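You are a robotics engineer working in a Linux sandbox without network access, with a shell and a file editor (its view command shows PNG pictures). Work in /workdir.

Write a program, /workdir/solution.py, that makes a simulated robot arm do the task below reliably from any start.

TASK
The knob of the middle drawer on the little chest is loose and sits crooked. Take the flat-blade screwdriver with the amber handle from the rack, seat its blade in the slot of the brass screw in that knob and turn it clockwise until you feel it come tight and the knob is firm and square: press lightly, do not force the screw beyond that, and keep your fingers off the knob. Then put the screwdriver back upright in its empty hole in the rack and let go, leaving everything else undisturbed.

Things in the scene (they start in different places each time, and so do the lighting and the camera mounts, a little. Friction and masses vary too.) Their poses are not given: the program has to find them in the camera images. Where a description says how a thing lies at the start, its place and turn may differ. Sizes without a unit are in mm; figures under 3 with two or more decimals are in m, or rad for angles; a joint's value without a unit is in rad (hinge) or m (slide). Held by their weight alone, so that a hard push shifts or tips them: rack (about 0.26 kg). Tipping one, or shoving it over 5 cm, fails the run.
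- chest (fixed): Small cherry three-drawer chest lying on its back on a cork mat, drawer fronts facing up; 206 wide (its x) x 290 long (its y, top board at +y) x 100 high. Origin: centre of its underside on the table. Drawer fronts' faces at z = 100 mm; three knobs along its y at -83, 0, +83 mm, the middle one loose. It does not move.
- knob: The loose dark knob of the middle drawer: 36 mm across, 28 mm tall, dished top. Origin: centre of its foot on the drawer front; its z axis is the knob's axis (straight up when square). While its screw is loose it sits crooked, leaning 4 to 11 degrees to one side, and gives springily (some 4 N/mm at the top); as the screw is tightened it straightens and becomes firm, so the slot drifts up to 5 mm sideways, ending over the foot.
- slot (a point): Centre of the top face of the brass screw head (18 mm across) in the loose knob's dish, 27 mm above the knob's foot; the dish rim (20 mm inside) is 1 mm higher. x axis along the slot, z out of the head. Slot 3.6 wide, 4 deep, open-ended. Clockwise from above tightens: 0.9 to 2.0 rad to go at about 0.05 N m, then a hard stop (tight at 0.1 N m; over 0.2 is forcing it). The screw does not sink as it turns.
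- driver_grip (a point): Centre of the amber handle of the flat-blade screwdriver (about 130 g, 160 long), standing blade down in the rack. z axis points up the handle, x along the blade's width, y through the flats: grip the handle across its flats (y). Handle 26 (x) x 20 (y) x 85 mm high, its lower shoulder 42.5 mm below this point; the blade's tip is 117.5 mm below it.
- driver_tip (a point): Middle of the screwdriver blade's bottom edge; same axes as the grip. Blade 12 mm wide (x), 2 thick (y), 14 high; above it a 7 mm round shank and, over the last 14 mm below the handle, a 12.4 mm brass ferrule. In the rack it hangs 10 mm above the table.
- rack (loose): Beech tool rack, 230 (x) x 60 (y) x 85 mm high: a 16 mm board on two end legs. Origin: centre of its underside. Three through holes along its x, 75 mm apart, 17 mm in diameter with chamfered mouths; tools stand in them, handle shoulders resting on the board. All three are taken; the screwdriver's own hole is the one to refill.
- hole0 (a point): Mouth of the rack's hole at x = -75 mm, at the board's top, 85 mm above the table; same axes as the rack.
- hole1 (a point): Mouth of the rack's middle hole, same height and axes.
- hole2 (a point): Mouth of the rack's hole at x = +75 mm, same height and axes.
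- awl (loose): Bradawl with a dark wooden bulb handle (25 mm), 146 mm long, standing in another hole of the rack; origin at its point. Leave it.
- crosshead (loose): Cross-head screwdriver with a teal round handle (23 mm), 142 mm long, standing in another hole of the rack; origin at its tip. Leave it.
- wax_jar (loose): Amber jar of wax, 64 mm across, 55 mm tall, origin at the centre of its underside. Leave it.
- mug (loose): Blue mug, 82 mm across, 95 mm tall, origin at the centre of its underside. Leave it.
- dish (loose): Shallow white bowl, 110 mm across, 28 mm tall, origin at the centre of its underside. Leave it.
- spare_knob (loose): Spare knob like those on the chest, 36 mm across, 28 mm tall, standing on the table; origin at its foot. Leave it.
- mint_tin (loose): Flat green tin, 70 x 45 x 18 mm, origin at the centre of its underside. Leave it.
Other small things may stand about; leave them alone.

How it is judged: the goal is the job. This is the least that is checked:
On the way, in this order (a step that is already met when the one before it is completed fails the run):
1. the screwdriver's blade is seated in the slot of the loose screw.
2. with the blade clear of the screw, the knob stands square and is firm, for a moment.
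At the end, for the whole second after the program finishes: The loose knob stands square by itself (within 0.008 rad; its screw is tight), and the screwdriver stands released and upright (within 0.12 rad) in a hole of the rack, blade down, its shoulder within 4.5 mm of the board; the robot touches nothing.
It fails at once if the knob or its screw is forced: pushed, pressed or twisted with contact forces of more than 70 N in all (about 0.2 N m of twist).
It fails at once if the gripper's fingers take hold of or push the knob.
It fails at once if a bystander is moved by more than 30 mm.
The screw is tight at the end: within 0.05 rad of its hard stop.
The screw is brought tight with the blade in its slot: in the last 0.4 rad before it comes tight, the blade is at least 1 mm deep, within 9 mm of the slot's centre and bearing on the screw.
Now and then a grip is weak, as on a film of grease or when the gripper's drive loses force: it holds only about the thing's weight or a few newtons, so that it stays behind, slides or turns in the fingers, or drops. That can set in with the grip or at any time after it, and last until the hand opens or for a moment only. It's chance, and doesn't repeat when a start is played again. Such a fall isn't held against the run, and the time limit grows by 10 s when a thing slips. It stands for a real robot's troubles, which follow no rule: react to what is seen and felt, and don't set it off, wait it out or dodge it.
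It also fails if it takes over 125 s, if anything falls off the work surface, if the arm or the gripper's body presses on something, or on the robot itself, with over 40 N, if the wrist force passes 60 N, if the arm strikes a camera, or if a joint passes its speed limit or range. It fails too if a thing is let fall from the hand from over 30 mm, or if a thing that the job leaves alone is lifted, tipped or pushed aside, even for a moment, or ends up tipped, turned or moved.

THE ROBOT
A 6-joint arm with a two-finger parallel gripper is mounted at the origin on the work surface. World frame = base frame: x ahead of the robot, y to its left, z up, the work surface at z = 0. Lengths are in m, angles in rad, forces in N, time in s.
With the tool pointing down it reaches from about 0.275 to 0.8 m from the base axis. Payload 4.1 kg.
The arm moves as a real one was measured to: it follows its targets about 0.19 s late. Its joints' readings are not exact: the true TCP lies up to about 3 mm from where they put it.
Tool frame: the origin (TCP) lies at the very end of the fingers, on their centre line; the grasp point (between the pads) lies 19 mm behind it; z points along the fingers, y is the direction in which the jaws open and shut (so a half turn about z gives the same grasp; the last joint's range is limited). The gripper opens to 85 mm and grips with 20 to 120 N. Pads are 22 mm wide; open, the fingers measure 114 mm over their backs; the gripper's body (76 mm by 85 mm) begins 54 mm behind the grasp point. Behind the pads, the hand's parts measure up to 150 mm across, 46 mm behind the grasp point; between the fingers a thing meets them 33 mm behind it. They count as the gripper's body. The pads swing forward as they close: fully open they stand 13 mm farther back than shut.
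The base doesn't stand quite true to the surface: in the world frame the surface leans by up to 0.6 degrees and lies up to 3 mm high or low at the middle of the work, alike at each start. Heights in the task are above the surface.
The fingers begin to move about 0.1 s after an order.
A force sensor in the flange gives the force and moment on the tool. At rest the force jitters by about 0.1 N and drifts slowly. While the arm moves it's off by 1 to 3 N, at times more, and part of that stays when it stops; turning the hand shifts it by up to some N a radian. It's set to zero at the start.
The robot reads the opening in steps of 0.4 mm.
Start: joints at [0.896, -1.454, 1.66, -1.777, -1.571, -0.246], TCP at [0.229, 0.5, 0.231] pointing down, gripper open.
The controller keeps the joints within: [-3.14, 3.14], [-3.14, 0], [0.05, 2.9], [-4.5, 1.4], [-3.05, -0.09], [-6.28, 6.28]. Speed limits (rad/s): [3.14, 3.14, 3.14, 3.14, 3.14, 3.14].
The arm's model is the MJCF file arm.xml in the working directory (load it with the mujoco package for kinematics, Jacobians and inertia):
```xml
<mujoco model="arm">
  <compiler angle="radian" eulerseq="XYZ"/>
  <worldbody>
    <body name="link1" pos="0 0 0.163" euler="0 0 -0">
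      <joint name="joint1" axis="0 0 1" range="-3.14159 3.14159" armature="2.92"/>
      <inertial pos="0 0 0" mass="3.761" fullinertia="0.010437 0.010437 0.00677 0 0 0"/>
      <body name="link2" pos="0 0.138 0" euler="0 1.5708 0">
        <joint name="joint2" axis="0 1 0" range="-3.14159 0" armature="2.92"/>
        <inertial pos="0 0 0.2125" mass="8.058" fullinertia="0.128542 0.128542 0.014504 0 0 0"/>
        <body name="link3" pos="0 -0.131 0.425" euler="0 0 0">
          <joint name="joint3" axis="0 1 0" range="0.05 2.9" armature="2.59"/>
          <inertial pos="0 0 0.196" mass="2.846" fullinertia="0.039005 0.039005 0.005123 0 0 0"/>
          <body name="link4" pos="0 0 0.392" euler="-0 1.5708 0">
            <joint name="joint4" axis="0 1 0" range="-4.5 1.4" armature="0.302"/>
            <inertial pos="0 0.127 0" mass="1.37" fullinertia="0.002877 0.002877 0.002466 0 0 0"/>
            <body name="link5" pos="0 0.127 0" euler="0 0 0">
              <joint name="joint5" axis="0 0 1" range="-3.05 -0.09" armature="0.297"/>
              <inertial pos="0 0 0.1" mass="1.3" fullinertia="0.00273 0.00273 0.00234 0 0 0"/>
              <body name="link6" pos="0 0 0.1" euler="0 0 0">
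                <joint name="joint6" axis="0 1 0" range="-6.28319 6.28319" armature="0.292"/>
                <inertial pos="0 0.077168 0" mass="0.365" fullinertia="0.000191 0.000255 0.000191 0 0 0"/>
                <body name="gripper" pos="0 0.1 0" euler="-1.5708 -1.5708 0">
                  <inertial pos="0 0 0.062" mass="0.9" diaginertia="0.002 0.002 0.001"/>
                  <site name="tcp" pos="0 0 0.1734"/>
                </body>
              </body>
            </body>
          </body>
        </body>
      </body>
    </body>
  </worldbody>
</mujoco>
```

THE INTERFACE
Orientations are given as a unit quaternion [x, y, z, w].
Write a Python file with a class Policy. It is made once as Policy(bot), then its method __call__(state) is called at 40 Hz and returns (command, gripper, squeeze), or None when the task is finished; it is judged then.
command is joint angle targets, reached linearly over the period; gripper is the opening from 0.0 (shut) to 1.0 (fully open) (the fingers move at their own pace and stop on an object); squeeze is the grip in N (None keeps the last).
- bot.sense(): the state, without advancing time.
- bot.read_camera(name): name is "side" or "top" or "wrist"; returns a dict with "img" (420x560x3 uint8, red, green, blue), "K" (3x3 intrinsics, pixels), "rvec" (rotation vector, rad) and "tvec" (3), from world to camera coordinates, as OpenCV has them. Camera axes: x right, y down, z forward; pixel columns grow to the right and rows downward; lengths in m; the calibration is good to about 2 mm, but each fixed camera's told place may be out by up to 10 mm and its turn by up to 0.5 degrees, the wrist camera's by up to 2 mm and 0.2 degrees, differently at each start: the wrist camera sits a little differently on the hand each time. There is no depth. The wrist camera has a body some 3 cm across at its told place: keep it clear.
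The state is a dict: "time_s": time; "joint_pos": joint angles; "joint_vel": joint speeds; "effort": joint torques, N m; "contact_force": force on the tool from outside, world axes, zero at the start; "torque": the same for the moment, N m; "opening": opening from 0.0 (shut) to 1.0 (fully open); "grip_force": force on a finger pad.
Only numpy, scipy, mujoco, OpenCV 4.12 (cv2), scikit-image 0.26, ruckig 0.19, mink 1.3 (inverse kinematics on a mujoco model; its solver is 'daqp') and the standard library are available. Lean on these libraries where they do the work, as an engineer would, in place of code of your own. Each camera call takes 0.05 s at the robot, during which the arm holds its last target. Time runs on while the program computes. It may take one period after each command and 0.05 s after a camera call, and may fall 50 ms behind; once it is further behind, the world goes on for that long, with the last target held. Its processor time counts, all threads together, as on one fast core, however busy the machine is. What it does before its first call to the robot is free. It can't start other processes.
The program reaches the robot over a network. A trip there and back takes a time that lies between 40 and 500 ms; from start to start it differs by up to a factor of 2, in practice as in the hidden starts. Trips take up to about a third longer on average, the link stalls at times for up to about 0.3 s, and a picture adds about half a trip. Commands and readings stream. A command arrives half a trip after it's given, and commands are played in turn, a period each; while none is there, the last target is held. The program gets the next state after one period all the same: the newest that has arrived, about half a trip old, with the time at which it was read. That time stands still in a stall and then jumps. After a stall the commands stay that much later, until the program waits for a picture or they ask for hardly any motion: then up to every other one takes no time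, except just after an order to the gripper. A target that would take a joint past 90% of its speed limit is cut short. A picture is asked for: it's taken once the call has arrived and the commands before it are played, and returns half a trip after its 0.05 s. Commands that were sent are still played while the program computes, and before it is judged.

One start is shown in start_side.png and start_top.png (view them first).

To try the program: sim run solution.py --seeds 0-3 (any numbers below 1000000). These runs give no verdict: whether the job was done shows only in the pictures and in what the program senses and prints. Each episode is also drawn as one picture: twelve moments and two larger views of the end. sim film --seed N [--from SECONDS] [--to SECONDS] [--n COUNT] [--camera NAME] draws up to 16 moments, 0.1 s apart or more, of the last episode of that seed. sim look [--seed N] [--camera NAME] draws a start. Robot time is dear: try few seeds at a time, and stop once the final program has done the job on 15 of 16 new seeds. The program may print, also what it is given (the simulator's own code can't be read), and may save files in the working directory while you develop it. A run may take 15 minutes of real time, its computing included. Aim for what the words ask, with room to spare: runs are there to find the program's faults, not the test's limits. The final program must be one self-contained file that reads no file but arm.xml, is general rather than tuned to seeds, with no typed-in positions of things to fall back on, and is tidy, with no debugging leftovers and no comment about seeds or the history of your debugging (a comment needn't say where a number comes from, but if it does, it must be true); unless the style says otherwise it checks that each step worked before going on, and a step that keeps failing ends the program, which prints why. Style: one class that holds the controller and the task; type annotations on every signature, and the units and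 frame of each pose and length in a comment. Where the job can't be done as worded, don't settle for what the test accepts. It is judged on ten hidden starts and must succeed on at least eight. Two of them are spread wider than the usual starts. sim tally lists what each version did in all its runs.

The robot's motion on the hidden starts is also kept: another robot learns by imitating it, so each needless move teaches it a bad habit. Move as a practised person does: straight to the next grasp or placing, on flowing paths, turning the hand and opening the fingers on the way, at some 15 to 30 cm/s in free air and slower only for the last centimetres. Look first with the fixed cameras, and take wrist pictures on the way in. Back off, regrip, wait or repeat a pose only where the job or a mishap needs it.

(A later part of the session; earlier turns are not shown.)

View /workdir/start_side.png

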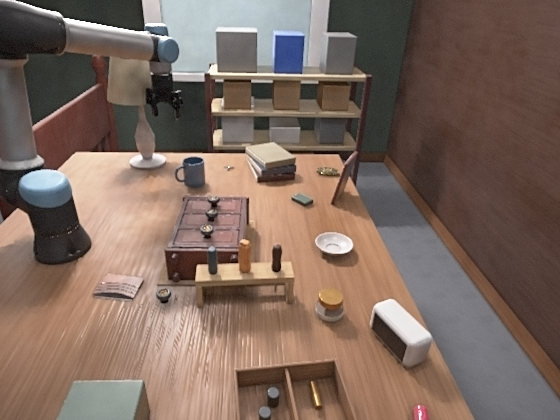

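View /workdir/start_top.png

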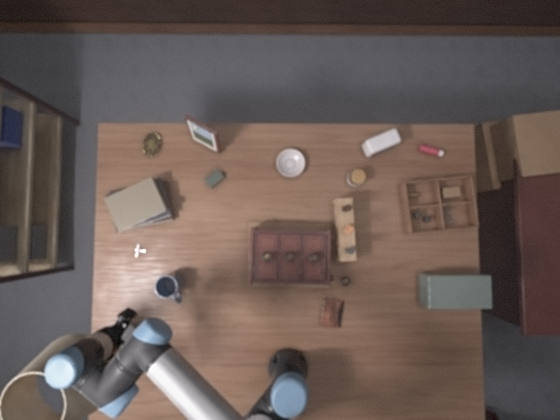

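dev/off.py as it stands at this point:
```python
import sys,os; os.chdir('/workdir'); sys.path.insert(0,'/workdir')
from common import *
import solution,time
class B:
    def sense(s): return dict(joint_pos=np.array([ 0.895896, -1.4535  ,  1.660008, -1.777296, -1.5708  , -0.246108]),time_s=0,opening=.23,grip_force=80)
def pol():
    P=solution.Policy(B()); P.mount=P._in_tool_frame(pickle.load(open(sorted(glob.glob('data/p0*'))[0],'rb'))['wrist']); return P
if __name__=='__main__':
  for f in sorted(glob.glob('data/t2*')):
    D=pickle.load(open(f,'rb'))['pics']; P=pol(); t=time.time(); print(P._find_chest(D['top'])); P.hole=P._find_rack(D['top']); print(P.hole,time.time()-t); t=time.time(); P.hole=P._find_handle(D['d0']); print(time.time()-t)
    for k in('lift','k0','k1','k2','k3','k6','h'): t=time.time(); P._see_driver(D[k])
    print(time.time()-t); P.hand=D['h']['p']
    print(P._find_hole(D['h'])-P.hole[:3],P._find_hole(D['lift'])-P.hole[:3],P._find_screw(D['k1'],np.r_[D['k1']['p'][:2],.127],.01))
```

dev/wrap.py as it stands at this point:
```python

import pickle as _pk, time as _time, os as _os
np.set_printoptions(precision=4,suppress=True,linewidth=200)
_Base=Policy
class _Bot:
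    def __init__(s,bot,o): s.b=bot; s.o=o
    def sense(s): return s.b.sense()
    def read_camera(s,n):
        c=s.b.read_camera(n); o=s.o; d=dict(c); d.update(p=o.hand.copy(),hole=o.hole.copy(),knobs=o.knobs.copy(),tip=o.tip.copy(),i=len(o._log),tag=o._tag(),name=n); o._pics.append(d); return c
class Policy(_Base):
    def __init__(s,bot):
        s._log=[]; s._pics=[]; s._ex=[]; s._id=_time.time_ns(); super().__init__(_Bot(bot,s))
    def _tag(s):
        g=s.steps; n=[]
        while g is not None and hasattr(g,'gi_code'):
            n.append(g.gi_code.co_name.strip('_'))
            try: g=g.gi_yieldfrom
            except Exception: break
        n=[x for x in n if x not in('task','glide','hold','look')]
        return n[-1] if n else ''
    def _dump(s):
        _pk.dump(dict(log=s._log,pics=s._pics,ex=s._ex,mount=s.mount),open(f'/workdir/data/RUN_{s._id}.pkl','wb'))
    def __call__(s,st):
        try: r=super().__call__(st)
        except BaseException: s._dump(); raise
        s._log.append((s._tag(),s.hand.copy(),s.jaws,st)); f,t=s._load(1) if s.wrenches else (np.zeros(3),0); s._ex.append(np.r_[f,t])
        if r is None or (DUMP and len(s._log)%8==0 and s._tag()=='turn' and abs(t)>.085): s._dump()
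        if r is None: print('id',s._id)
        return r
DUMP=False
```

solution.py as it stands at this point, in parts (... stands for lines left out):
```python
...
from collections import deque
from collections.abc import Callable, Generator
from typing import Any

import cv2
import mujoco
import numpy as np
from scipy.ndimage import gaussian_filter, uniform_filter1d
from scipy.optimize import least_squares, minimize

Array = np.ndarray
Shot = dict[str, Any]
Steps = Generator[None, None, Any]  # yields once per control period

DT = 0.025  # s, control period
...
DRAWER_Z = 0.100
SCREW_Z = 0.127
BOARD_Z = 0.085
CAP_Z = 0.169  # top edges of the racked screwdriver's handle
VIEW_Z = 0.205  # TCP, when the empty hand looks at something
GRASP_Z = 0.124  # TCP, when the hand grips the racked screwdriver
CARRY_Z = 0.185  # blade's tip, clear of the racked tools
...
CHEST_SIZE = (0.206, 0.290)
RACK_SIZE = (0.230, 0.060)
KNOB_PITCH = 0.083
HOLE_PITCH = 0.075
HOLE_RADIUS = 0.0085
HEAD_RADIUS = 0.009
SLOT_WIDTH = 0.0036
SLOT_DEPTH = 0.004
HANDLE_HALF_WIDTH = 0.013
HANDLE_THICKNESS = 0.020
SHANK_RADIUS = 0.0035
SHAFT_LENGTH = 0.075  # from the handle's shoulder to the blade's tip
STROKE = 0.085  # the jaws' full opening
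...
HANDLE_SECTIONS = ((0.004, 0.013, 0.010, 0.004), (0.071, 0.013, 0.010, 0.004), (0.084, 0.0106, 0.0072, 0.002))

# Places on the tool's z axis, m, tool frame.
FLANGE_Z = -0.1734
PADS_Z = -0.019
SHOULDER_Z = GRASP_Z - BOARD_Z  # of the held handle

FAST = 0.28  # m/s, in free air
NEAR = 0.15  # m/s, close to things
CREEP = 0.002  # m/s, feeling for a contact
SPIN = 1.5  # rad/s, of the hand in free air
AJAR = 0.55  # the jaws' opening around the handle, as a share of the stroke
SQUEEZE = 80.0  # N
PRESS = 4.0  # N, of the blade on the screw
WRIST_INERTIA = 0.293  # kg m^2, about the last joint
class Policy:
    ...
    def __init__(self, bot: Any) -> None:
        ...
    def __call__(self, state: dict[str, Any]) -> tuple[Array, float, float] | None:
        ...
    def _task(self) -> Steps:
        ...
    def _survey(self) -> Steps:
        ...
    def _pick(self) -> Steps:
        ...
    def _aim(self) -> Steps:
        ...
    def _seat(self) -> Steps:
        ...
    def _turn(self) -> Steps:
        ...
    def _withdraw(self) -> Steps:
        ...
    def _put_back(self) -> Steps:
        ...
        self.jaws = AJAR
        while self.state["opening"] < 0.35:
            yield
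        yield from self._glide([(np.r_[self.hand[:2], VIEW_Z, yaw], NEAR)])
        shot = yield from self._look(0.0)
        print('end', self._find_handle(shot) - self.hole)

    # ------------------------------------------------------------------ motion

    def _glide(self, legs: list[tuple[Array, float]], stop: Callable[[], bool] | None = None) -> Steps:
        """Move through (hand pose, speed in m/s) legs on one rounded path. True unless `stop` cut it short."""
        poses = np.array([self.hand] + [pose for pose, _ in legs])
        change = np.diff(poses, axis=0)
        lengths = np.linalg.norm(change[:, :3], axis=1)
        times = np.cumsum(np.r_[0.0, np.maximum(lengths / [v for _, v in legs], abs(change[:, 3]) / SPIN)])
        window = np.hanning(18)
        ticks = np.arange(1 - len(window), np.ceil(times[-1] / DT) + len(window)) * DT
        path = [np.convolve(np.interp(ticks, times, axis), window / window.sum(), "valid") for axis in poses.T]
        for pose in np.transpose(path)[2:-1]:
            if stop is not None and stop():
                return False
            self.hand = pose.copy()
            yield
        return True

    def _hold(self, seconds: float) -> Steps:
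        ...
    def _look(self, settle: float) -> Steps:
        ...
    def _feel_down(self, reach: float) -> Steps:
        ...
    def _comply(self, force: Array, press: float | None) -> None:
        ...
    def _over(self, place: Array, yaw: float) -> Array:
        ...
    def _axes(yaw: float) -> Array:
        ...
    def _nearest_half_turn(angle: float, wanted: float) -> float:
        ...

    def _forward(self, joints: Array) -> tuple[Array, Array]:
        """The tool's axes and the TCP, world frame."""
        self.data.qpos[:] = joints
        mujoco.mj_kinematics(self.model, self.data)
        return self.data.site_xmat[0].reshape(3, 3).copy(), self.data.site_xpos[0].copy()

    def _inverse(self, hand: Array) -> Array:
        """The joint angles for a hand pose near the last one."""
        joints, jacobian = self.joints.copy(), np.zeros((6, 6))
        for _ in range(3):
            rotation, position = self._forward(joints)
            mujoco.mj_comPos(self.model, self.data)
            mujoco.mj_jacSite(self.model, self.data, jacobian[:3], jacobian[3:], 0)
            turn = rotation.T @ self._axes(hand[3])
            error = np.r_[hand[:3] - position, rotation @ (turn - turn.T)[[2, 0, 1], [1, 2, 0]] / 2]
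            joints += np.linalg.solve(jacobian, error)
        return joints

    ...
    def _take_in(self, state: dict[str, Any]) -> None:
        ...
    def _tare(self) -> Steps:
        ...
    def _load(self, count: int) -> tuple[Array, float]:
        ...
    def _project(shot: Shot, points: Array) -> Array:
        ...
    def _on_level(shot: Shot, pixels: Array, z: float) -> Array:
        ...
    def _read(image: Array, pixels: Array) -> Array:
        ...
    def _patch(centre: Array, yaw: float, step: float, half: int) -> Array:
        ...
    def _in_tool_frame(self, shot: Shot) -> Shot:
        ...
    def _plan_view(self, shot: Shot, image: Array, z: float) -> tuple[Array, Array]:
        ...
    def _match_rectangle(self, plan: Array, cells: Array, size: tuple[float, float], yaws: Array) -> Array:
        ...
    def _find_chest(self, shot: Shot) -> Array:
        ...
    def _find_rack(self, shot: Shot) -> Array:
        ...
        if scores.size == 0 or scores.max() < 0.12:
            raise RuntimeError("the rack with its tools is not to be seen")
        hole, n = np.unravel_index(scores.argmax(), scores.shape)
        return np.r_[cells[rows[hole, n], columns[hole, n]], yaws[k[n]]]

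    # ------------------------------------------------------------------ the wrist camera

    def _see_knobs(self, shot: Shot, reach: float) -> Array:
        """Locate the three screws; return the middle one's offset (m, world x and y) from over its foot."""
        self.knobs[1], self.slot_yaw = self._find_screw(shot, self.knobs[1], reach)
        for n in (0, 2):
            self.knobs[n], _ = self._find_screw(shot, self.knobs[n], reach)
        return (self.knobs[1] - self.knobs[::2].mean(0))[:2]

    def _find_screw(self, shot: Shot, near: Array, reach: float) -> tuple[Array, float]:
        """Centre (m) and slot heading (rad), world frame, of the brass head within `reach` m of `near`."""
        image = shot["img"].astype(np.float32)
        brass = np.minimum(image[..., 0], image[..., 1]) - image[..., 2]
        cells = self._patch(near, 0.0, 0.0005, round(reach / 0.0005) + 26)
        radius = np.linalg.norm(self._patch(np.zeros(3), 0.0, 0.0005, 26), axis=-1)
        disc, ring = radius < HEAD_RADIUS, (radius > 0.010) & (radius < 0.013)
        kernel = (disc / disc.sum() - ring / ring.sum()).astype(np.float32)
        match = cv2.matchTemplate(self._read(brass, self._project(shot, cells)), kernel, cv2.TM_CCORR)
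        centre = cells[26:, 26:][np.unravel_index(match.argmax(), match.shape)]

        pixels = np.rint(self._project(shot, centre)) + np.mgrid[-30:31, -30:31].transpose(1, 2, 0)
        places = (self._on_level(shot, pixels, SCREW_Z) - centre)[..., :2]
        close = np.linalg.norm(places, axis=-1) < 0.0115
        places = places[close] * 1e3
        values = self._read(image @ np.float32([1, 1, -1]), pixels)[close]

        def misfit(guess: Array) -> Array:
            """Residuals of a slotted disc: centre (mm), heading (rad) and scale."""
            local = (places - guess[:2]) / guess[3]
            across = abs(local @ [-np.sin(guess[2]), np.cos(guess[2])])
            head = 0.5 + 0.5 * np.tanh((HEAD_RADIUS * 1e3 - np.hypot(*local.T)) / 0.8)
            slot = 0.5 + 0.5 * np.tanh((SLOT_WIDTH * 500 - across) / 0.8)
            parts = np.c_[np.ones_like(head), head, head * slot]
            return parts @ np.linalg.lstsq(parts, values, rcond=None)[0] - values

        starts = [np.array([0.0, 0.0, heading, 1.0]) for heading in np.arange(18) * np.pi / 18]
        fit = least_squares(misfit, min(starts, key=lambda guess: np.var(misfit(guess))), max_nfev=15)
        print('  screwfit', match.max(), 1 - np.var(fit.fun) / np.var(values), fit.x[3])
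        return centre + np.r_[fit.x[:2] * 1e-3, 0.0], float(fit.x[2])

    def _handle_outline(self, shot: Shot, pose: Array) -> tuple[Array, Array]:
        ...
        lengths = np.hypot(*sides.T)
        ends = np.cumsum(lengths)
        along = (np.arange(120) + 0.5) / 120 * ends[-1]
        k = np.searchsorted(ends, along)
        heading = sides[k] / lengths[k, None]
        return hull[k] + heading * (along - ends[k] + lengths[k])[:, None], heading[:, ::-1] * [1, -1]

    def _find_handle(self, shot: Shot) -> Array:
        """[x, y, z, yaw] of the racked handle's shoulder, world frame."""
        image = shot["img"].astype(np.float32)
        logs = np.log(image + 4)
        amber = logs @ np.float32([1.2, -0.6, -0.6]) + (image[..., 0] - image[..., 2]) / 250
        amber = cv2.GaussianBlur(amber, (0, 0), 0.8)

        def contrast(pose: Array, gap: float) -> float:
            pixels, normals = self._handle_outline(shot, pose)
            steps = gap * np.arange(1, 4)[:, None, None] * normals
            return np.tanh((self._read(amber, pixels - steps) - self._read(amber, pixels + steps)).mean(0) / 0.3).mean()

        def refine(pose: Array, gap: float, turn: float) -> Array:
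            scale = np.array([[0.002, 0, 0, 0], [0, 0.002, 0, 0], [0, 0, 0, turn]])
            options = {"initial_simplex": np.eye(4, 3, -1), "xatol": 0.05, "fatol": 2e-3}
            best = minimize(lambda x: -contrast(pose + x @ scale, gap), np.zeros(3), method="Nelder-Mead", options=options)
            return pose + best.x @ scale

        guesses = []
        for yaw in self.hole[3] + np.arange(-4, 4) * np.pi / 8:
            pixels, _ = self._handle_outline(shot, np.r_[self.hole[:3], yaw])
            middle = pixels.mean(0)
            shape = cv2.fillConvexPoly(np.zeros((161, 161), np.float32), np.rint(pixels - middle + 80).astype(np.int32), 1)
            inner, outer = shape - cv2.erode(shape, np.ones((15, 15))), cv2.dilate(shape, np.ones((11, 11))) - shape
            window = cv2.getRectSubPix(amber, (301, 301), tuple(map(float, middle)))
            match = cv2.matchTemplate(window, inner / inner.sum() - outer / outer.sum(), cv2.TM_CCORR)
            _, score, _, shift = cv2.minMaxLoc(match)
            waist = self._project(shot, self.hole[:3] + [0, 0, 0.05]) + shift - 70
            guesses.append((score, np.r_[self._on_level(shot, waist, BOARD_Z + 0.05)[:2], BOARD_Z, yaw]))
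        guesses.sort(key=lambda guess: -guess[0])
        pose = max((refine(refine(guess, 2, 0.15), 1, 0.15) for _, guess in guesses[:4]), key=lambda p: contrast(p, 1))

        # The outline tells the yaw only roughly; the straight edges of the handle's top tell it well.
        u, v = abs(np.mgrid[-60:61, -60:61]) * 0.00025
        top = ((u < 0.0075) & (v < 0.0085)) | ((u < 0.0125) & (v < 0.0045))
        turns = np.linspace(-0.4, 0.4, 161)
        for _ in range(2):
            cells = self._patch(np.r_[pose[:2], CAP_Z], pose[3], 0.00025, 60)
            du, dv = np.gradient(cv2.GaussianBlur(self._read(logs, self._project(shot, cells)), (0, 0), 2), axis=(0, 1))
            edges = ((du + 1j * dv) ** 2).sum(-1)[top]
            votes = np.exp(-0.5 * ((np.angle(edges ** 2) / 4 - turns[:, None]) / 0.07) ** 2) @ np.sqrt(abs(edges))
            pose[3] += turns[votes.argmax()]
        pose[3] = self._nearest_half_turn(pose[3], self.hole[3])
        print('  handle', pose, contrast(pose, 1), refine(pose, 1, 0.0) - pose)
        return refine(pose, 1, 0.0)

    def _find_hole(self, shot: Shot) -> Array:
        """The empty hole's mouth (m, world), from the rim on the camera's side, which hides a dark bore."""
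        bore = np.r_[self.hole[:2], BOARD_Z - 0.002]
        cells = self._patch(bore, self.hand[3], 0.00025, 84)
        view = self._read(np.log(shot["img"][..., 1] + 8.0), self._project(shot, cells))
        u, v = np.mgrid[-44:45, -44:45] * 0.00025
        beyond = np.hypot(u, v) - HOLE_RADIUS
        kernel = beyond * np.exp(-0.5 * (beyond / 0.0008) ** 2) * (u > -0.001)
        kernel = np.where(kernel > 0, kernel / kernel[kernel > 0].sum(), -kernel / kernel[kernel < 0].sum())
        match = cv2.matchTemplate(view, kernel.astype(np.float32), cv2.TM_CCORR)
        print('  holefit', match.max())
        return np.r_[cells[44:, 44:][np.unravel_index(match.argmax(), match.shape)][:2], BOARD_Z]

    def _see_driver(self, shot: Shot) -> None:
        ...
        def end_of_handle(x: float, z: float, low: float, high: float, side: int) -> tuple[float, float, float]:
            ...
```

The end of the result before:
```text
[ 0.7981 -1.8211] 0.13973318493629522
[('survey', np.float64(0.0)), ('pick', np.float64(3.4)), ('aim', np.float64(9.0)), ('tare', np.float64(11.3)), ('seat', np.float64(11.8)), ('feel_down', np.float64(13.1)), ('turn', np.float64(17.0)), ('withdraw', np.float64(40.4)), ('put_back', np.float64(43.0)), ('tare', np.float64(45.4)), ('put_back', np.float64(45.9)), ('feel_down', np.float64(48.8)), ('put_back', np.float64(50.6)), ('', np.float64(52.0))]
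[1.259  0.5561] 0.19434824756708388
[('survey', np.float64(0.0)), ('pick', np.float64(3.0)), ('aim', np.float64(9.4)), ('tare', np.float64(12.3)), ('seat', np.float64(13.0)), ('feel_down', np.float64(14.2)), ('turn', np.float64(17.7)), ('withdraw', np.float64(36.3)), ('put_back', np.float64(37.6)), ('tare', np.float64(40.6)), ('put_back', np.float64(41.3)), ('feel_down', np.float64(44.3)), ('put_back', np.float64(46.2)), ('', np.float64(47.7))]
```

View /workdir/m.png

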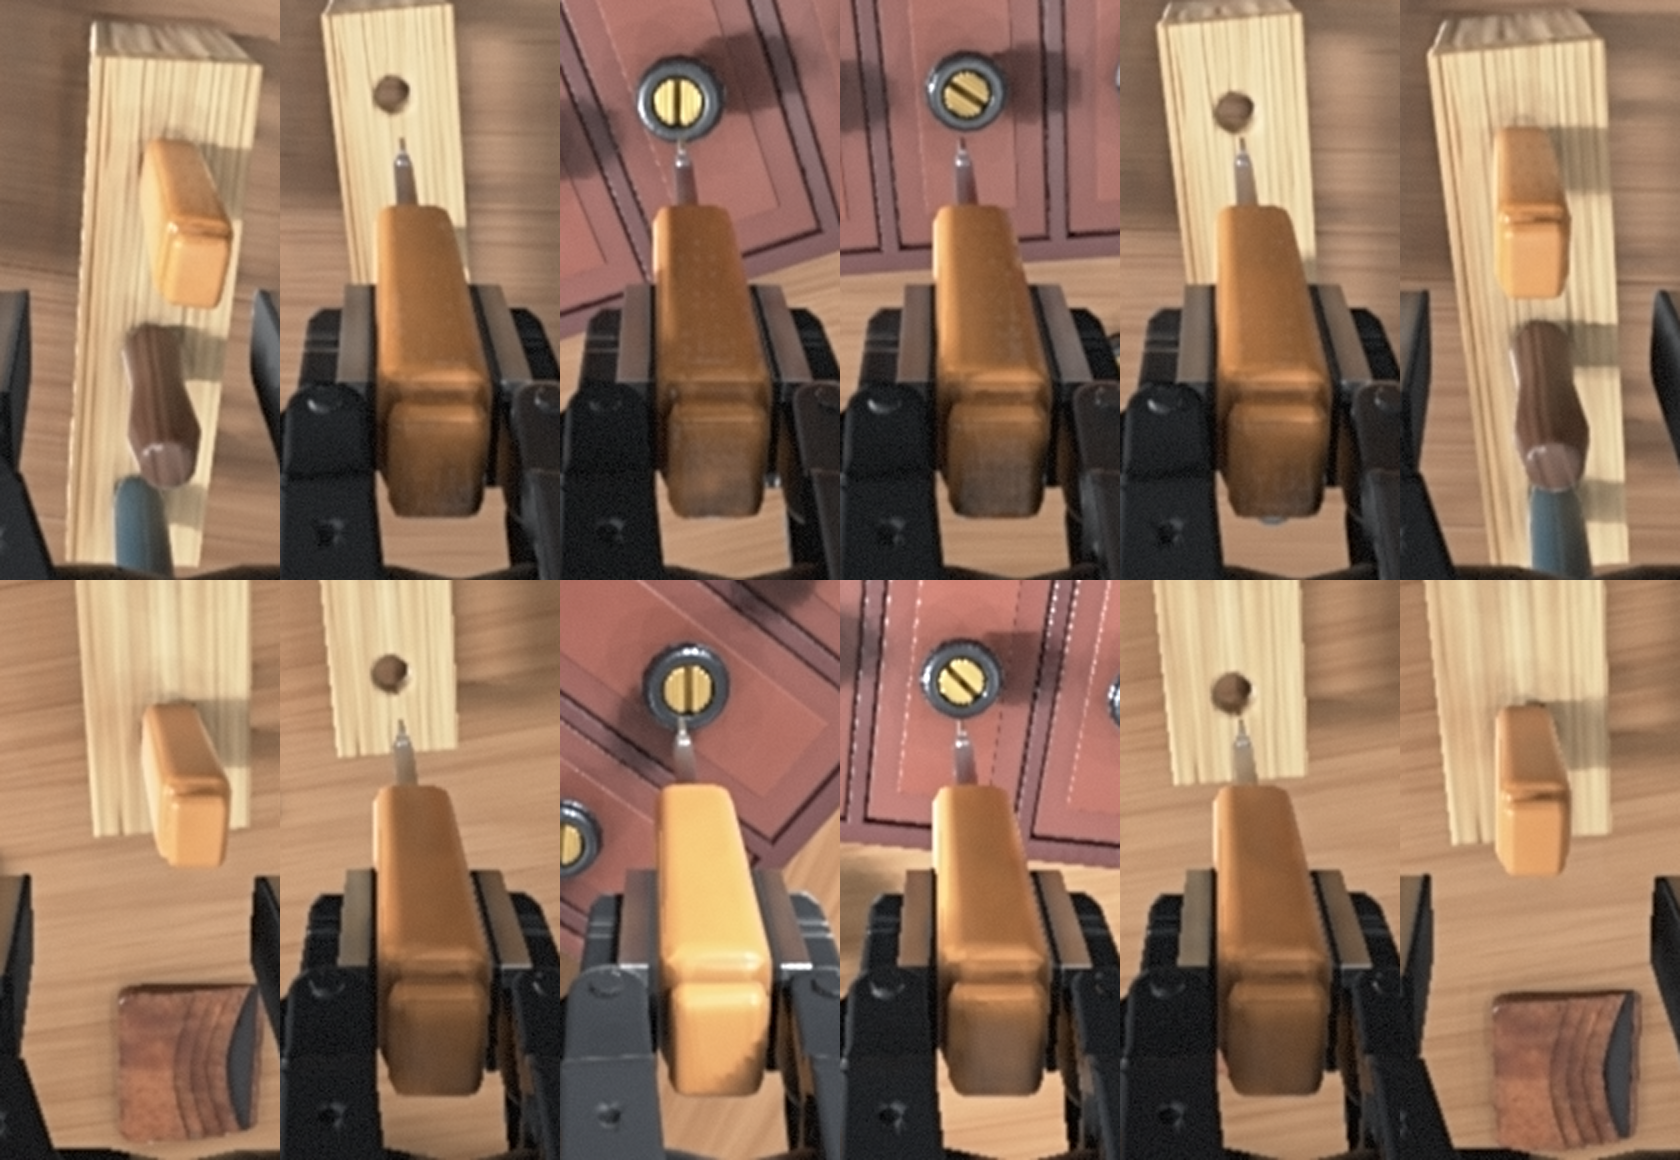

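```bash
cd /workdir; python - <<'E'
s=open('solution.py').read()
a=s.index("FAST = 0.28"); b=s.index("    # ------------------------------------------------------------------ motion")
s=s[:a]+'''# Edges of the held handle that the wrist camera sees: x and z, m, tool frame.
LOWER_EDGE = (0.0116, SHOULDER_Z - 0.001)
UPPER_EDGE = (-0.0099, SHOULDER_Z - 0.084)

FAST = 0.28  # m/s, in free air
NEAR = 0.15  # m/s, close to things
CREEP = 0.002  # m/s, feeling for a contact
SPIN = 1.5  # rad/s, of the hand in free air
TURN = 0.3  # rad/s, while the screw is sure to run freely
AJAR = 0.55  # the jaws' opening around the handle, as a share of the stroke
SQUEEZE = 80.0  # N
PRESS = 4.0  # N, of the blade on the screw

TIGHT = 0.115  # N m, taken as tight
TWIST_AIM = 0.14  # N m, which the turn closes in on
WIND_UP = 1.7  # N m/rad, a bound on the stiffness of the gripped screwdriver against the stop
LEAN_PER_TURN = 0.1  # rad/rad, a bound on the knob's lean for each radian still to go
SQUARE = 0.0006  # m, the offset of the head from over the foot that still looks square
TRIES = 4
LAST_TRY = 95.0  # s, after which no new try is begun


class Policy:
    """The controller and the task. The task is a generator that is advanced once per period."""

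    def __init__(self, bot: Any) -> None:
        self.model = mujoco.MjModel.from_xml_path("arm.xml")
        self.data = mujoco.MjData(self.model)
        self.bot = bot
        self.state = bot.sense()
        self.joints = np.array(self.state["joint_pos"])  # rad, the last targets
        rotation, position = self._forward(self.joints)
        self.hand = np.r_[position, np.arctan2(rotation[1, 0], rotation[0, 0])]  # commanded hand pose
        self.stride = np.zeros(4)  # its change in the last period
        self.jaws = 1.0  # commanded opening, as a share of the stroke
        self.stale = 0  # periods since the last new reading

        self.wrenches: deque[Array] = deque(maxlen=12)  # newest [force, moment] readings, tool frame
        self.in_air = True
        self.air_wrenches: list[Array] = []  # all those read with nothing touched
        self.zero = np.zeros(6)  # the reading that counts as no load
        self.lever = np.zeros(3)  # m, tool axes: from the flange to where the sensor's error acts

        self.mount: Shot = {}  # the wrist camera, posed in the tool frame
        self.screws = np.zeros((3, 3))  # m, world: the three screw heads, the loose one in the middle
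        self.slot_yaw = 0.0  # rad, world
        self.lean = np.zeros(2)  # m, world x and y: the loose head's offset from over its foot
        self.hole = np.zeros(4)  # m and rad, world: mouth of the screwdriver's hole, and the hand's yaw there

        self.holding = False
        self.tip = np.zeros(3)  # m, tool frame: the held blade's tip, as the wrist camera sees it
        self.slide = 0.0  # m, how far the handle has slid out of the fingers
        self.swing = 0.0  # rad, how far it has swung between the pads, tip towards the tool's +x
        self.skew = 0.0  # rad, how far it is turned about the tool's z
        self.lower_edge: float | None = None  # m, tool frame: x of the handle's lower edge when first lifted
        self.shank_sights: list[tuple[float, float]] = []  # the shank's y (m, tool frame) and its contrast

        self.tight = False
        self.misses = 0
        self.losses = 0
        self.steps = self._task()

    def __call__(self, state: dict[str, Any]) -> tuple[Array, float, float] | None:
        self._take_in(state)
        if self.holding and state["opening"] * STROKE < 0.5 * HANDLE_THICKNESS:
            self.holding = False
            self.steps = self._recover()
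        before = self.hand.copy()
        try:
            next(self.steps)
        except StopIteration:
            return None
        except RuntimeError as reason:
            print(f"Stopped: {reason}.")
            return None
        self.stride = self.hand - before
        self.joints = self._inverse(self.hand)
        return self.joints, self.jaws, SQUEEZE

    # ------------------------------------------------------------------ the task

    def _task(self) -> Steps:
        yield from self._survey()
        yield from self._job()

    def _job(self) -> Steps:
        """Tighten the screw, taking a fresh grip in the rack after a slip, and put the screwdriver back."""
        for _ in range(TRIES):
            if self.tight or self.state["time_s"] > LAST_TRY:
                break
            if not self.holding:
                yield from self._pick()
            if self._held_well():
                yield from self._aim()
            if self._held_well():
                yield from self._tighten()
            if not self.tight and not self._held_well():
                print("The grip is weak or has slipped: taking a fresh one in the rack.")
                yield from self._put_back()
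        if self.holding:
            yield from self._put_back()
        yield from self._glide([(np.r_[self.hand[:2], VIEW_Z, self.hand[3]], NEAR)])
        handle = self._find_handle((yield from self._look(0.0)))
        if handle is None or np.linalg.norm(handle[:2] - self.hole[:2]) > HOLE_RADIUS:
            raise RuntimeError("the screwdriver is not seen standing in its hole")
        if not self.tight:
            raise RuntimeError("the screw could not be brought tight")
        print("Done: the knob is tight and square, and the screwdriver stands in the rack.")

    def _recover(self) -> Steps:
        """The fingers have closed on nothing: stop, and go on from wherever the screwdriver is."""
        print("The screwdriver has slipped out of the fingers.")
        self.losses += 1
        if self.losses >= TRIES:
            raise RuntimeError("the screwdriver keeps slipping out of the fingers")
        for share in np.linspace(1, 0, 8):
            self.hand += self.stride * share
            yield
        self.jaws = AJAR
        yield from self._job()

    def _survey(self) -> Steps:
        """Find the chest and the rack from above, and look at the screws on the way to the rack."""
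        self.mount = self._in_tool_frame(self.bot.read_camera("wrist"))
        top = self.bot.read_camera("top")
        chest, self.hole = self._find_chest(top), self._find_rack(top)
        self.screws = np.r_[chest[:2], SCREW_Z] + np.outer([-1, 0, 1], self._axes(chest[2])[:, 1] * KNOB_PITCH)
        self.jaws = AJAR
        yield from self._glide([(np.r_[chest[:2], VIEW_Z, chest[2]], FAST)])
        if not self._see_screws((yield from self._look(0.1)), 0.035):
            raise RuntimeError("the chest's three screws are not to be seen")
        self.hole[:2] += self.screws[1, :2] - chest[:2]  # the top camera's error is much the same there

    def _pick(self) -> Steps:
        """Grip the racked screwdriver across its flats, lift it clear and see how it is held."""
        for _ in range(TRIES):
            rise = np.r_[self.hand[:2], max(self.hand[2], VIEW_Z), self.hand[3]]
            yield from self._glide([(rise, NEAR), (np.r_[self.hole[:2], VIEW_Z, self.hole[3]], FAST)])
            handle = self._find_handle((yield from self._look(0.15)))
            if handle is None:
                raise RuntimeError("the screwdriver is not seen standing in the rack")
            self.hole = handle
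            yield from self._glide([(np.r_[handle[:2], VIEW_Z - 0.02, handle[3]], NEAR),
                                    (np.r_[handle[:2], GRASP_Z, handle[3]], NEAR)])
            if (yield from self._close()):
                break
            yield from self._open()
        else:
            raise RuntimeError("the fingers do not get a grip on the handle's flats")
        self.holding = True
        self.tip = np.array([0.0, 0.0, SHOULDER_Z + SHAFT_LENGTH])
        self.lower_edge, self.shank_sights = None, []
        yield from self._glide([(self._over(np.r_[handle[:2], CARRY_Z], handle[3]), NEAR)])
        self.in_air = True
        self._see_driver((yield from self._look(0.0)))

    def _held_well(self) -> bool:
        """Whether the screwdriver is gripped firmly, and about as it was picked up."""
        return (self.state["grip_force"] > 0.4 * SQUEEZE and self._on_flats()
                and abs(self.slide) < 0.008 and abs(self.swing) < 0.05 and abs(self.skew) < 0.2)

    def _on_flats(self) -> bool:
        return abs(self.state["opening"] * STROKE - HANDLE_THICKNESS) < 0.002

    def _aim(self) -> Steps:
        """Bring the blade over the slot, a little behind it, and see both in one picture."""
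        yaw = self._nearest_half_turn(self.slot_yaw, self.hole[3] + 0.9)
        place = self.screws[1] - 0.012 * self._axes(yaw)[:, 0]
        yield from self._glide([(self._over(np.r_[place[:2], CARRY_Z - 0.01], yaw), FAST),
                                (self._over(place + [0, 0, 0.03], yaw), NEAR)])
        shot = yield from self._look(0.25)
        self._see_driver(shot)
        screw = self._find_screw(shot, self.screws[1], 0.01)
        if screw is not None:
            self.screws[1], self.slot_yaw = screw

    def _tighten(self) -> Steps:
        """Seat the blade, turn the screw, lift off and see whether the knob stands square."""
        yield from self._tare()
        yaw = self._nearest_half_turn(self.slot_yaw, self.hand[3]) + self.skew
        sideways = (0.0, 0.0007, -0.0007)[self.misses % 3]  # m, across the slot
        mouth = self.screws[1] + sideways * self._axes(yaw)[:, 1]
        margin = 0.004 + 0.5 * abs(self.slide)  # m, above the head, from where the blade feels its way
        yield from self._glide([(self._over(mouth + [0, 0, margin + 0.008], yaw), 0.06),
                                (self._over(mouth + [0, 0, margin], yaw), 0.03)])
        self.in_air = False
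        felt_tight = False
        if (yield from self._feel_down(margin + SLOT_DEPTH + 0.012)):
            felt_tight = yield from self._turn()

        eased = self.hand + [0, 0, 0, 0.2 if felt_tight else 0.1]
        behind = self.screws[1] - 0.012 * self._axes(self.hole[3])[:, 0]
        yield from self._glide([(eased, NEAR)], spin=0.5)
        yield from self._glide([(eased + [0, 0, 0.02, 0], 0.06),
                                (self._over(np.r_[behind[:2], CARRY_Z], self.hole[3]), NEAR)])
        shot = yield from self._look(0.1)
        self._see_driver(shot)
        seen = self._see_screws(shot, 0.012)
        self.tight = felt_tight and (not seen or np.linalg.norm(self.lean) < SQUARE)
        if not seen:
            self.lean[:] = 0.0  # how far there is to go is no longer known
        if not self.tight:
            print("The screw is not tight yet.")

    def _turn(self) -> Steps:
        """Turn clockwise under a light press. True once the screw has come tight.

        The knob's lean tells how far the screw is sure to run freely. Beyond that, the target leads the
        measured angle by no more than would wind the twist up to TWIST_AIM, however late the readings are.
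        """
        start = self.hand[3]
        to_go = np.linalg.norm(self.lean) / (SCREW_Z - DRAWER_Z) / LEAN_PER_TURN  # rad, at least
        free_until = start - to_go
        errors: deque[float] = deque(maxlen=60)  # of the sensor's twist, against the last joint's effort
        most = 0.0
        while start - self.hand[3] < 2.7 and self._on_flats():
            force, twist = self._load(4)
            if self.stale == 0:
                errors.append(self._load(1)[1] - self.state["effort"][5])
            if len(errors) > 30:
                twist -= np.median(errors)
            most = max(most, twist)
            yaw = self._measured_yaw()
            if twist > TIGHT:
                return True
            if start - yaw > 0.45 and most < 0.025:
                print("The blade has missed the slot.")
                self.misses += 1
                return False
            if twist > 0.09:
                free_until = start
            allowed = min(free_until, yaw - (TWIST_AIM - twist) / WIND_UP)
            step = np.clip((self.hand[3] - allowed) / 0.15, 0.0, TURN) * DT
            axes = self._axes(self.hand[3])
            self.hand[3] -= step
            self.hand[:3] += (axes - self._axes(self.hand[3]))[:, 0] * self.tip[0]  # turn about the blade
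            if 0.15 < start - self.hand[3] < 0.15 + to_go:
                self.hand[:2] -= 0.9 * self.lean * step / to_go  # follow the head as the knob straightens
            if self.stale < 3:
                self._comply(force, PRESS)
            yield
        return False

    def _put_back(self) -> Steps:
        """Lower the screwdriver into its hole until the shoulder rests on the board, and let go."""
        yaw = self.hole[3]
        if np.linalg.norm(self.hand[:2] - self.hole[:2]) > 0.02:
            clear = np.r_[self.hand[:2], max(self.hand[2], CARRY_Z - 0.01 + self.tip[2]), self.hand[3]]
            legs = [(clear, NEAR), (self._over(np.r_[self.hole[:2], CARRY_Z], yaw), FAST)]
        else:
            legs = []
        for _ in range(TRIES):
            yield from self._glide(legs + [(self._over(self.hole[:3] + [0, 0, 0.055], yaw), NEAR)])
            legs = []
            shot = yield from self._look(0.15)
            self._see_driver(shot)
            self._see_hole(shot)
            yield from self._tare()
            self.in_air = False
            if (yield from self._insert()):
                yield from self._open()
                return
            print("The screwdriver does not go into the hole.")
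        raise RuntimeError("the screwdriver could not be put back into its hole")

    def _insert(self) -> Steps:
        """Feed the shaft through the hole along its own axis. True once the shoulder rests on the board."""
        shaft = np.array([np.sin(self.swing), 0.0, np.cos(self.swing)])  # tool frame

        def at(depth: float) -> Array:
            """The hand pose with the tip `depth` m into the hole."""
            return self._over(self.hole[:3] + self._axes(self.hole[3]) @ shaft * depth, self.hole[3])

        def blocked() -> bool:
            return -self._load(3)[0][2] > 4.0

        shifted = abs(self.slide) > 0.002 or abs(self.swing) > 0.015
        entry, margin = (0.005, 0.007) if shifted else (0.02, 0.0025)  # m/s through the mouth; m left to feel
        legs = [(at(-0.025), NEAR), (at(-0.004 - margin), 0.08), (at(0.003 + margin), entry),
                (at(SHAFT_LENGTH - 0.016 - margin), 0.08), (at(SHAFT_LENGTH - margin), min(0.025, 2 * entry))]
        borne = not (yield from self._glide(legs, stop=blocked)) or (yield from self._feel_down(margin + 0.012))
        depth = BOARD_Z + self.tip[2] - self._forward(self.state["joint_pos"])[1][2]
        return borne and depth > SHAFT_LENGTH - 0.004 - margin

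    def _close(self) -> Steps:
        """Close the jaws. True if they have come to bear on the handle's flats."""
        yield from self._hold(0.1)
        self.in_air = False
        self.jaws = 0.0
        for _ in range(round(2.5 / DT)):
            yield
            if self.state["grip_force"] > 0.5 * SQUEEZE and self._on_flats():
                return True
        return False

    def _open(self) -> Steps:
        self.holding = False
        self.jaws = AJAR
        for _ in range(round(2.5 / DT)):
            yield
            if self.state["opening"] * STROKE > HANDLE_THICKNESS + 0.009:
                return
        raise RuntimeError("the jaws do not open")

'''+s[b:]
s=s.replace('''stop: Callable[[], bool] | None = None) -> Steps:''','''stop: Callable[[], bool] | None = None,
               spin: float = SPIN) -> Steps:''').replace("abs(change[:, 3]) / SPIN","abs(change[:, 3]) / spin")
s=s.replace('''    def _inverse(self''','''    def _measured_yaw(self) -> float:
        """The hand's yaw in the newest reading, rad, world frame."""
        axes, _ = self._forward(self.state["joint_pos"])
        return self._nearest_half_turn(np.arctan2(axes[1, 0], axes[0, 0]), self.hand[3])

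    def _inverse(self''')
a=s.index("    def _see_knobs"); b=s.index("        image = shot[\"img\"].astype(np.float32)\n        brass")
s=s[:a]+'''    def _see_screws(self, shot: Shot, reach: float) -> bool:
        """Locate the three screws, each within `reach` m of where it was, and from them the knob's lean."""
        found = [self._find_screw(shot, near, reach) for near in self.screws]
        if found[1] is not None:
            self.screws[1], self.slot_yaw = found[1]
        if any(screw is None for screw in found):
            return False
        self.screws = np.array([centre for centre, _ in found])
        self.lean = (self.screws[1] - self.screws[::2].mean(0))[:2]
        return True

    def _find_screw(self, shot: Shot, near: Array, reach: float) -> tuple[Array, float] | None:
        """Centre (m) and slot heading (rad), world frame, of the brass head within `reach` m of `near`."""
'''+s[b:]
s=s.replace('''        print('  screwfit', match.max(), 1 - np.var(fit.fun) / np.var(values), fit.x[3])
''','''        if match.max() < 12 or np.var(fit.fun) > 0.3 * np.var(values) or abs(fit.x[3] - 1) > 0.15:
            return None
''')
s=s.replace('''    def _find_handle(self, shot: Shot) -> Array:
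        """[x, y, z, yaw] of the racked handle's shoulder, world frame."""''','''    def _find_handle(self, shot: Shot) -> Array | None:
        """[x, y, z, yaw] of the racked handle's shoulder, world frame, if it stands near its hole."""''')
s=s.replace('''
        # The outline tells''','''        if contrast(pose, 1) < 0.3:
            return None

        # The outline tells''')
s=s.replace("        print('  handle', pose, contrast(pose, 1), refine(pose, 1, 0.0) - pose)\n","")
s=s.replace('''    def _find_hole(self, shot: Shot) -> Array:
        """The empty hole's mouth (m, world), from the rim on the camera's side, which hides a dark bore."""''','''    def _see_hole(self, shot: Shot) -> None:
        """Update the empty hole's place from its rim on the camera's side, which stands against the dark bore."""''')
a=s.index("        print('  holefit'")
s=s[:a]+'''        if match.max() > 0.15:
            shift = (cells[44:, 44:][np.unravel_index(match.argmax(), match.shape)] - bore)[:2]
            # Shading pulls the rim a little aside, so a small shift counts only by half.
            self.hole[:2] += shift * (0.5 if np.linalg.norm(shift) < 0.004 else 0.8)

    def _see_driver(self, shot: Shot) -> None:
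        """Update the pose of the held screwdriver from the two ends of its handle and the sides of its shank."""
        image = shot["img"].astype(np.float32)
        logs = np.log(image + 16)
        richness = (image[..., 0] - image[..., 2]) / (image[..., 0] + image[..., 2] + 30)
        colours = np.dstack([logs, richness])

        def strip(edge: tuple[float, float], shifts: Array, slant: float) -> Array:
            """Mean colours along lines across the handle, shifted in x from `edge`."""
            y, x = np.meshgrid(np.linspace(-0.005, 0.005, 11), shifts, indexing="ij")
            points = np.stack([edge[0] + x + slant * y, y + self.tip[1], edge[1] + 0 * y], -1)
            return self._read(colours, self._project(self.mount, points)).mean(0)

        def sharpness(profile: Array) -> Array:
            return np.linalg.norm(np.roll(profile[:, :3], -3, 0) - np.roll(profile[:, :3], 3, 0), axis=1)

        # The lower edge is a sharp step where a long run of rich amber ends.
        shifts = np.arange(-0.027, 0.022, 0.00015)
        slants = np.arange(-0.3, 0.31, 0.015)
        rich = uniform_filter1d(strip(LOWER_EDGE, shifts, 0.0)[:, 3], 14)
        inside = np.roll(minimum_filter1d(rich, 60), 42)
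        ending = np.clip(inside - np.roll(rich, -14), 0.005, 0.1) * np.clip(inside - 0.15, 0, 0.1)
        scores = np.array([sharpness(strip(LOWER_EDGE, shifts, slant)) for slant in slants]) * ending
        scores[:, :72] = scores[:, -14:] = 0
        k, n = np.unravel_index(scores.argmax(), scores.shape)
        self.skew = -slants[k]
        if self.lower_edge is None:
            self.lower_edge = float(np.clip(shifts[n], -0.001, 0.001))
        moved = shifts[n] - self.lower_edge

        # A slide and a swing both move that edge; the handle's top tells them apart.
        self.slide = self.swing = 0.0
        if abs(moved) > 0.0007:
            eye = -self.mount["tvec"] @ cv2.Rodrigues(self.mount["rvec"])[0]

            def seen_x(edge: tuple[float, float], slide: Array, swing: Array) -> Array:
                """Where `edge` appears on its own level after a slide and a swing, as a shift in x."""
                along = edge[1] - PADS_Z + slide
                x = edge[0] * np.cos(swing) + along * np.sin(swing)
                z = PADS_Z - edge[0] * np.sin(swing) + along * np.cos(swing)
                return eye[0] + (x - eye[0]) * (edge[1] - eye[2]) / (z - eye[2]) - edge[0]

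            slides, swings = np.arange(-0.008, 0.04, 0.0002), np.arange(-0.4, 0.4, 0.002)
            swings = swings[abs(seen_x(LOWER_EDGE, slides[:, None], swings) - moved).argmin(1)]
            shifts = np.arange(-0.02, 0.045, 0.00015)
            profile = strip(UPPER_EDGE, shifts, slants[k])
            top = sharpness(profile) * (np.roll(minimum_filter1d(profile[:, 3], 30), -22) > 0.08)
            likely = np.exp(-abs(swings) / 0.1)
            best = (np.interp(seen_x(UPPER_EDGE, slides, swings), shifts, top) * likely).argmax()
            self.slide, self.swing = slides[best], swings[best]
        reach = SHOULDER_Z + SHAFT_LENGTH - PADS_Z + self.slide
        self.tip[[0, 2]] = reach * np.sin(self.swing), PADS_Z + reach * np.cos(self.swing)

        along, y = np.meshgrid(reach - np.linspace(0.043, 0.019, 16), np.arange(-75, 76) * 1e-4, indexing="ij")
        points = np.stack([along * np.sin(self.swing), y, PADS_Z + along * np.cos(self.swing)], -1)
        profile = self._read(logs, self._project(self.mount, points)).mean(0)
        edges = np.linalg.norm(profile[8:] - profile[:-8], axis=1)
        span = round(2 * SHANK_RADIUS / 1e-4) - 2
        both = np.sqrt(edges[span:] * edges[:-span])
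        self.shank_sights.append((y[0, 4 + span // 2 + both.argmax()], both.max()))
        places, contrasts = np.transpose(self.shank_sights)
        self.tip[1] = np.average(places, weights=contrasts ** 2 + 1e-6)
'''
s=s.replace("gaussian_filter, uniform","gaussian_filter, minimum_filter1d, uniform")
open('solution.py','w').write(s)

s=open('dev/wrap.py').read()
s=s.replace("knobs=o.knobs.copy()","knobs=o.screws.copy()").replace("'task','glide'","'task','job','glide'")
s=s.replace("    def _dump(s):",'''    def _see_driver(s,shot):
        super()._see_driver(shot); print('  drv t%.1f slide %.1f swing %.3f skew %.3f y %.2f (%.2f %.2f) ref %.2f open %.1f grip %.0f'%(s.state['time_s'],s.slide*1e3,s.swing,s.skew,s.tip[1]*1e3,s.shank_sights[-1][0]*1e3,s.shank_sights[-1][1],s.lower_edge*1e3,s.state['opening']*85,s.state['grip_force']))
    def _see_screws(s,shot,r):
        ok=super()._see_screws(shot,r); print('  lean',ok,'%.2f mm slot %.3f'%(np.linalg.norm(s.lean)*1e3,s.slot_yaw)); return ok
    def _dump(s):''').replace("        if r is None: print('id',s._id)\n","        if r is None: print('id',s._id)\n")
open('dev/wrap.py','w').write(s)
E
cat > dev/off2.py <<'E'
from off import *
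for f in sorted(glob.glob('data/t2*'))+sorted(glob.glob('data/r1*')):
    D=pickle.load(open(f,'rb'))['pics']; P=pol(); P.tip=np.array([0,0,.114]); print(f)
    for c in ([D[k] for k in('lift','k0','k1','k2','k3','k5','k6','h')] if isinstance(D,dict) else D[4:8]):
        t=time.time(); P._see_driver(c); print('%.1f %.3f %.3f'%(P.slide*1e3,P.swing,P.skew),P.tip*1e3,np.array(P.shank_sights[-1])*[1e3,1],round(P.lower_edge*1e3,2),round(time.time()-t,3))
E
cd dev; python off2.py
```

```text
data/t2_1799219812123247033.pkl
0.0 0.000 -0.150 [  0.   -1.2 114. ] [-1.2     0.3042] 0.45 0.018
0.0 0.000 -0.000 [  0.      -1.3753 114.    ] [-3.7     0.0835] 0.45 0.014
0.0 0.000 -0.000 [  0.      -1.4051 114.    ] [-1.8     0.0866] 0.45 0.015
0.0 0.000 -0.000 [  0.      -1.4543 114.    ] [-1.7     0.1464] 0.45 0.015
0.0 0.000 -0.000 [  0.      -1.5079 114.    ] [-1.6     0.2734] 0.45 0.015
0.0 0.000 0.015 [  0.      -1.3671 114.    ] [-1.1     0.3272] 0.45 0.014
0.0 0.000 0.240 [  0.      -1.2371 114.    ] [-1.      0.4126] 0.45 0.015
0.0 0.000 0.195 [  0.      -1.1831 114.    ] [-1.      0.3765] 0.45 0.015
data/t2_1799219819462405675.pkl
0.0 0.000 -0.195 [  0.    0.2 114. ] [0.2   0.187] -0.45 0.016
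0.0 0.000 -0.105 [  0.       0.3317 114.    ] [0.4    0.2596] -0.45 0.014
1.2 0.014 -0.105 [  1.8787   0.1241 115.1868] [-0.1     0.3079] -0.45 0.016
1.0 0.016 -0.105 [  2.1439   0.0455 114.9828] [-0.1     0.3263] -0.45 0.017
0.8 0.016 -0.105 [  2.1407   0.0183 114.7829] [-0.1     0.2641] -0.45 0.016
1.0 -0.032 -0.015 [ -4.2873  -0.3245 114.9314] [-3.7     0.1947] -0.45 0.017
0.6 -0.044 -0.090 [ -5.8765  -0.2611 114.4707] [0.2    0.2379] -0.45 0.016
0.2 -0.032 -0.000 [ -4.2617  -0.2556 114.1318] [-0.2    0.214] -0.45 0.021
data/r1_1799220418438699836.pkl
0.0 0.000 -0.015 [  0.   -0.2 114. ] [-0.2     0.6102] -0.15 0.015
0.0 0.000 -0.015 [  0.      -0.1515 114.    ] [0.1   0.268] -0.15 0.022
0.0 0.000 -0.150 [  0.      -0.1114 114.    ] [0.1  0.29] -0.15 0.028
0.0 0.000 0.015 [  0.      -0.1364 114.    ] [-0.2     0.4547] -0.15 0.015
data/r1_1799220418592981360.pkl
0.0 0.000 -0.015 [  0.   -0.1 114. ] [-0.1     0.1929] -0.15 0.014
0.0 0.000 -0.000 [  0.      -0.0832 114.    ] [0.     0.0866] -0.15 0.014
0.2 -0.016 -0.225 [ -2.1311   0.0313 114.183 ] [0.1   0.273] -0.15 0.016
0.0 0.000 -0.015 [  0.     -0.077 114.   ] [-0.3     0.2407] -0.15 0.014
```

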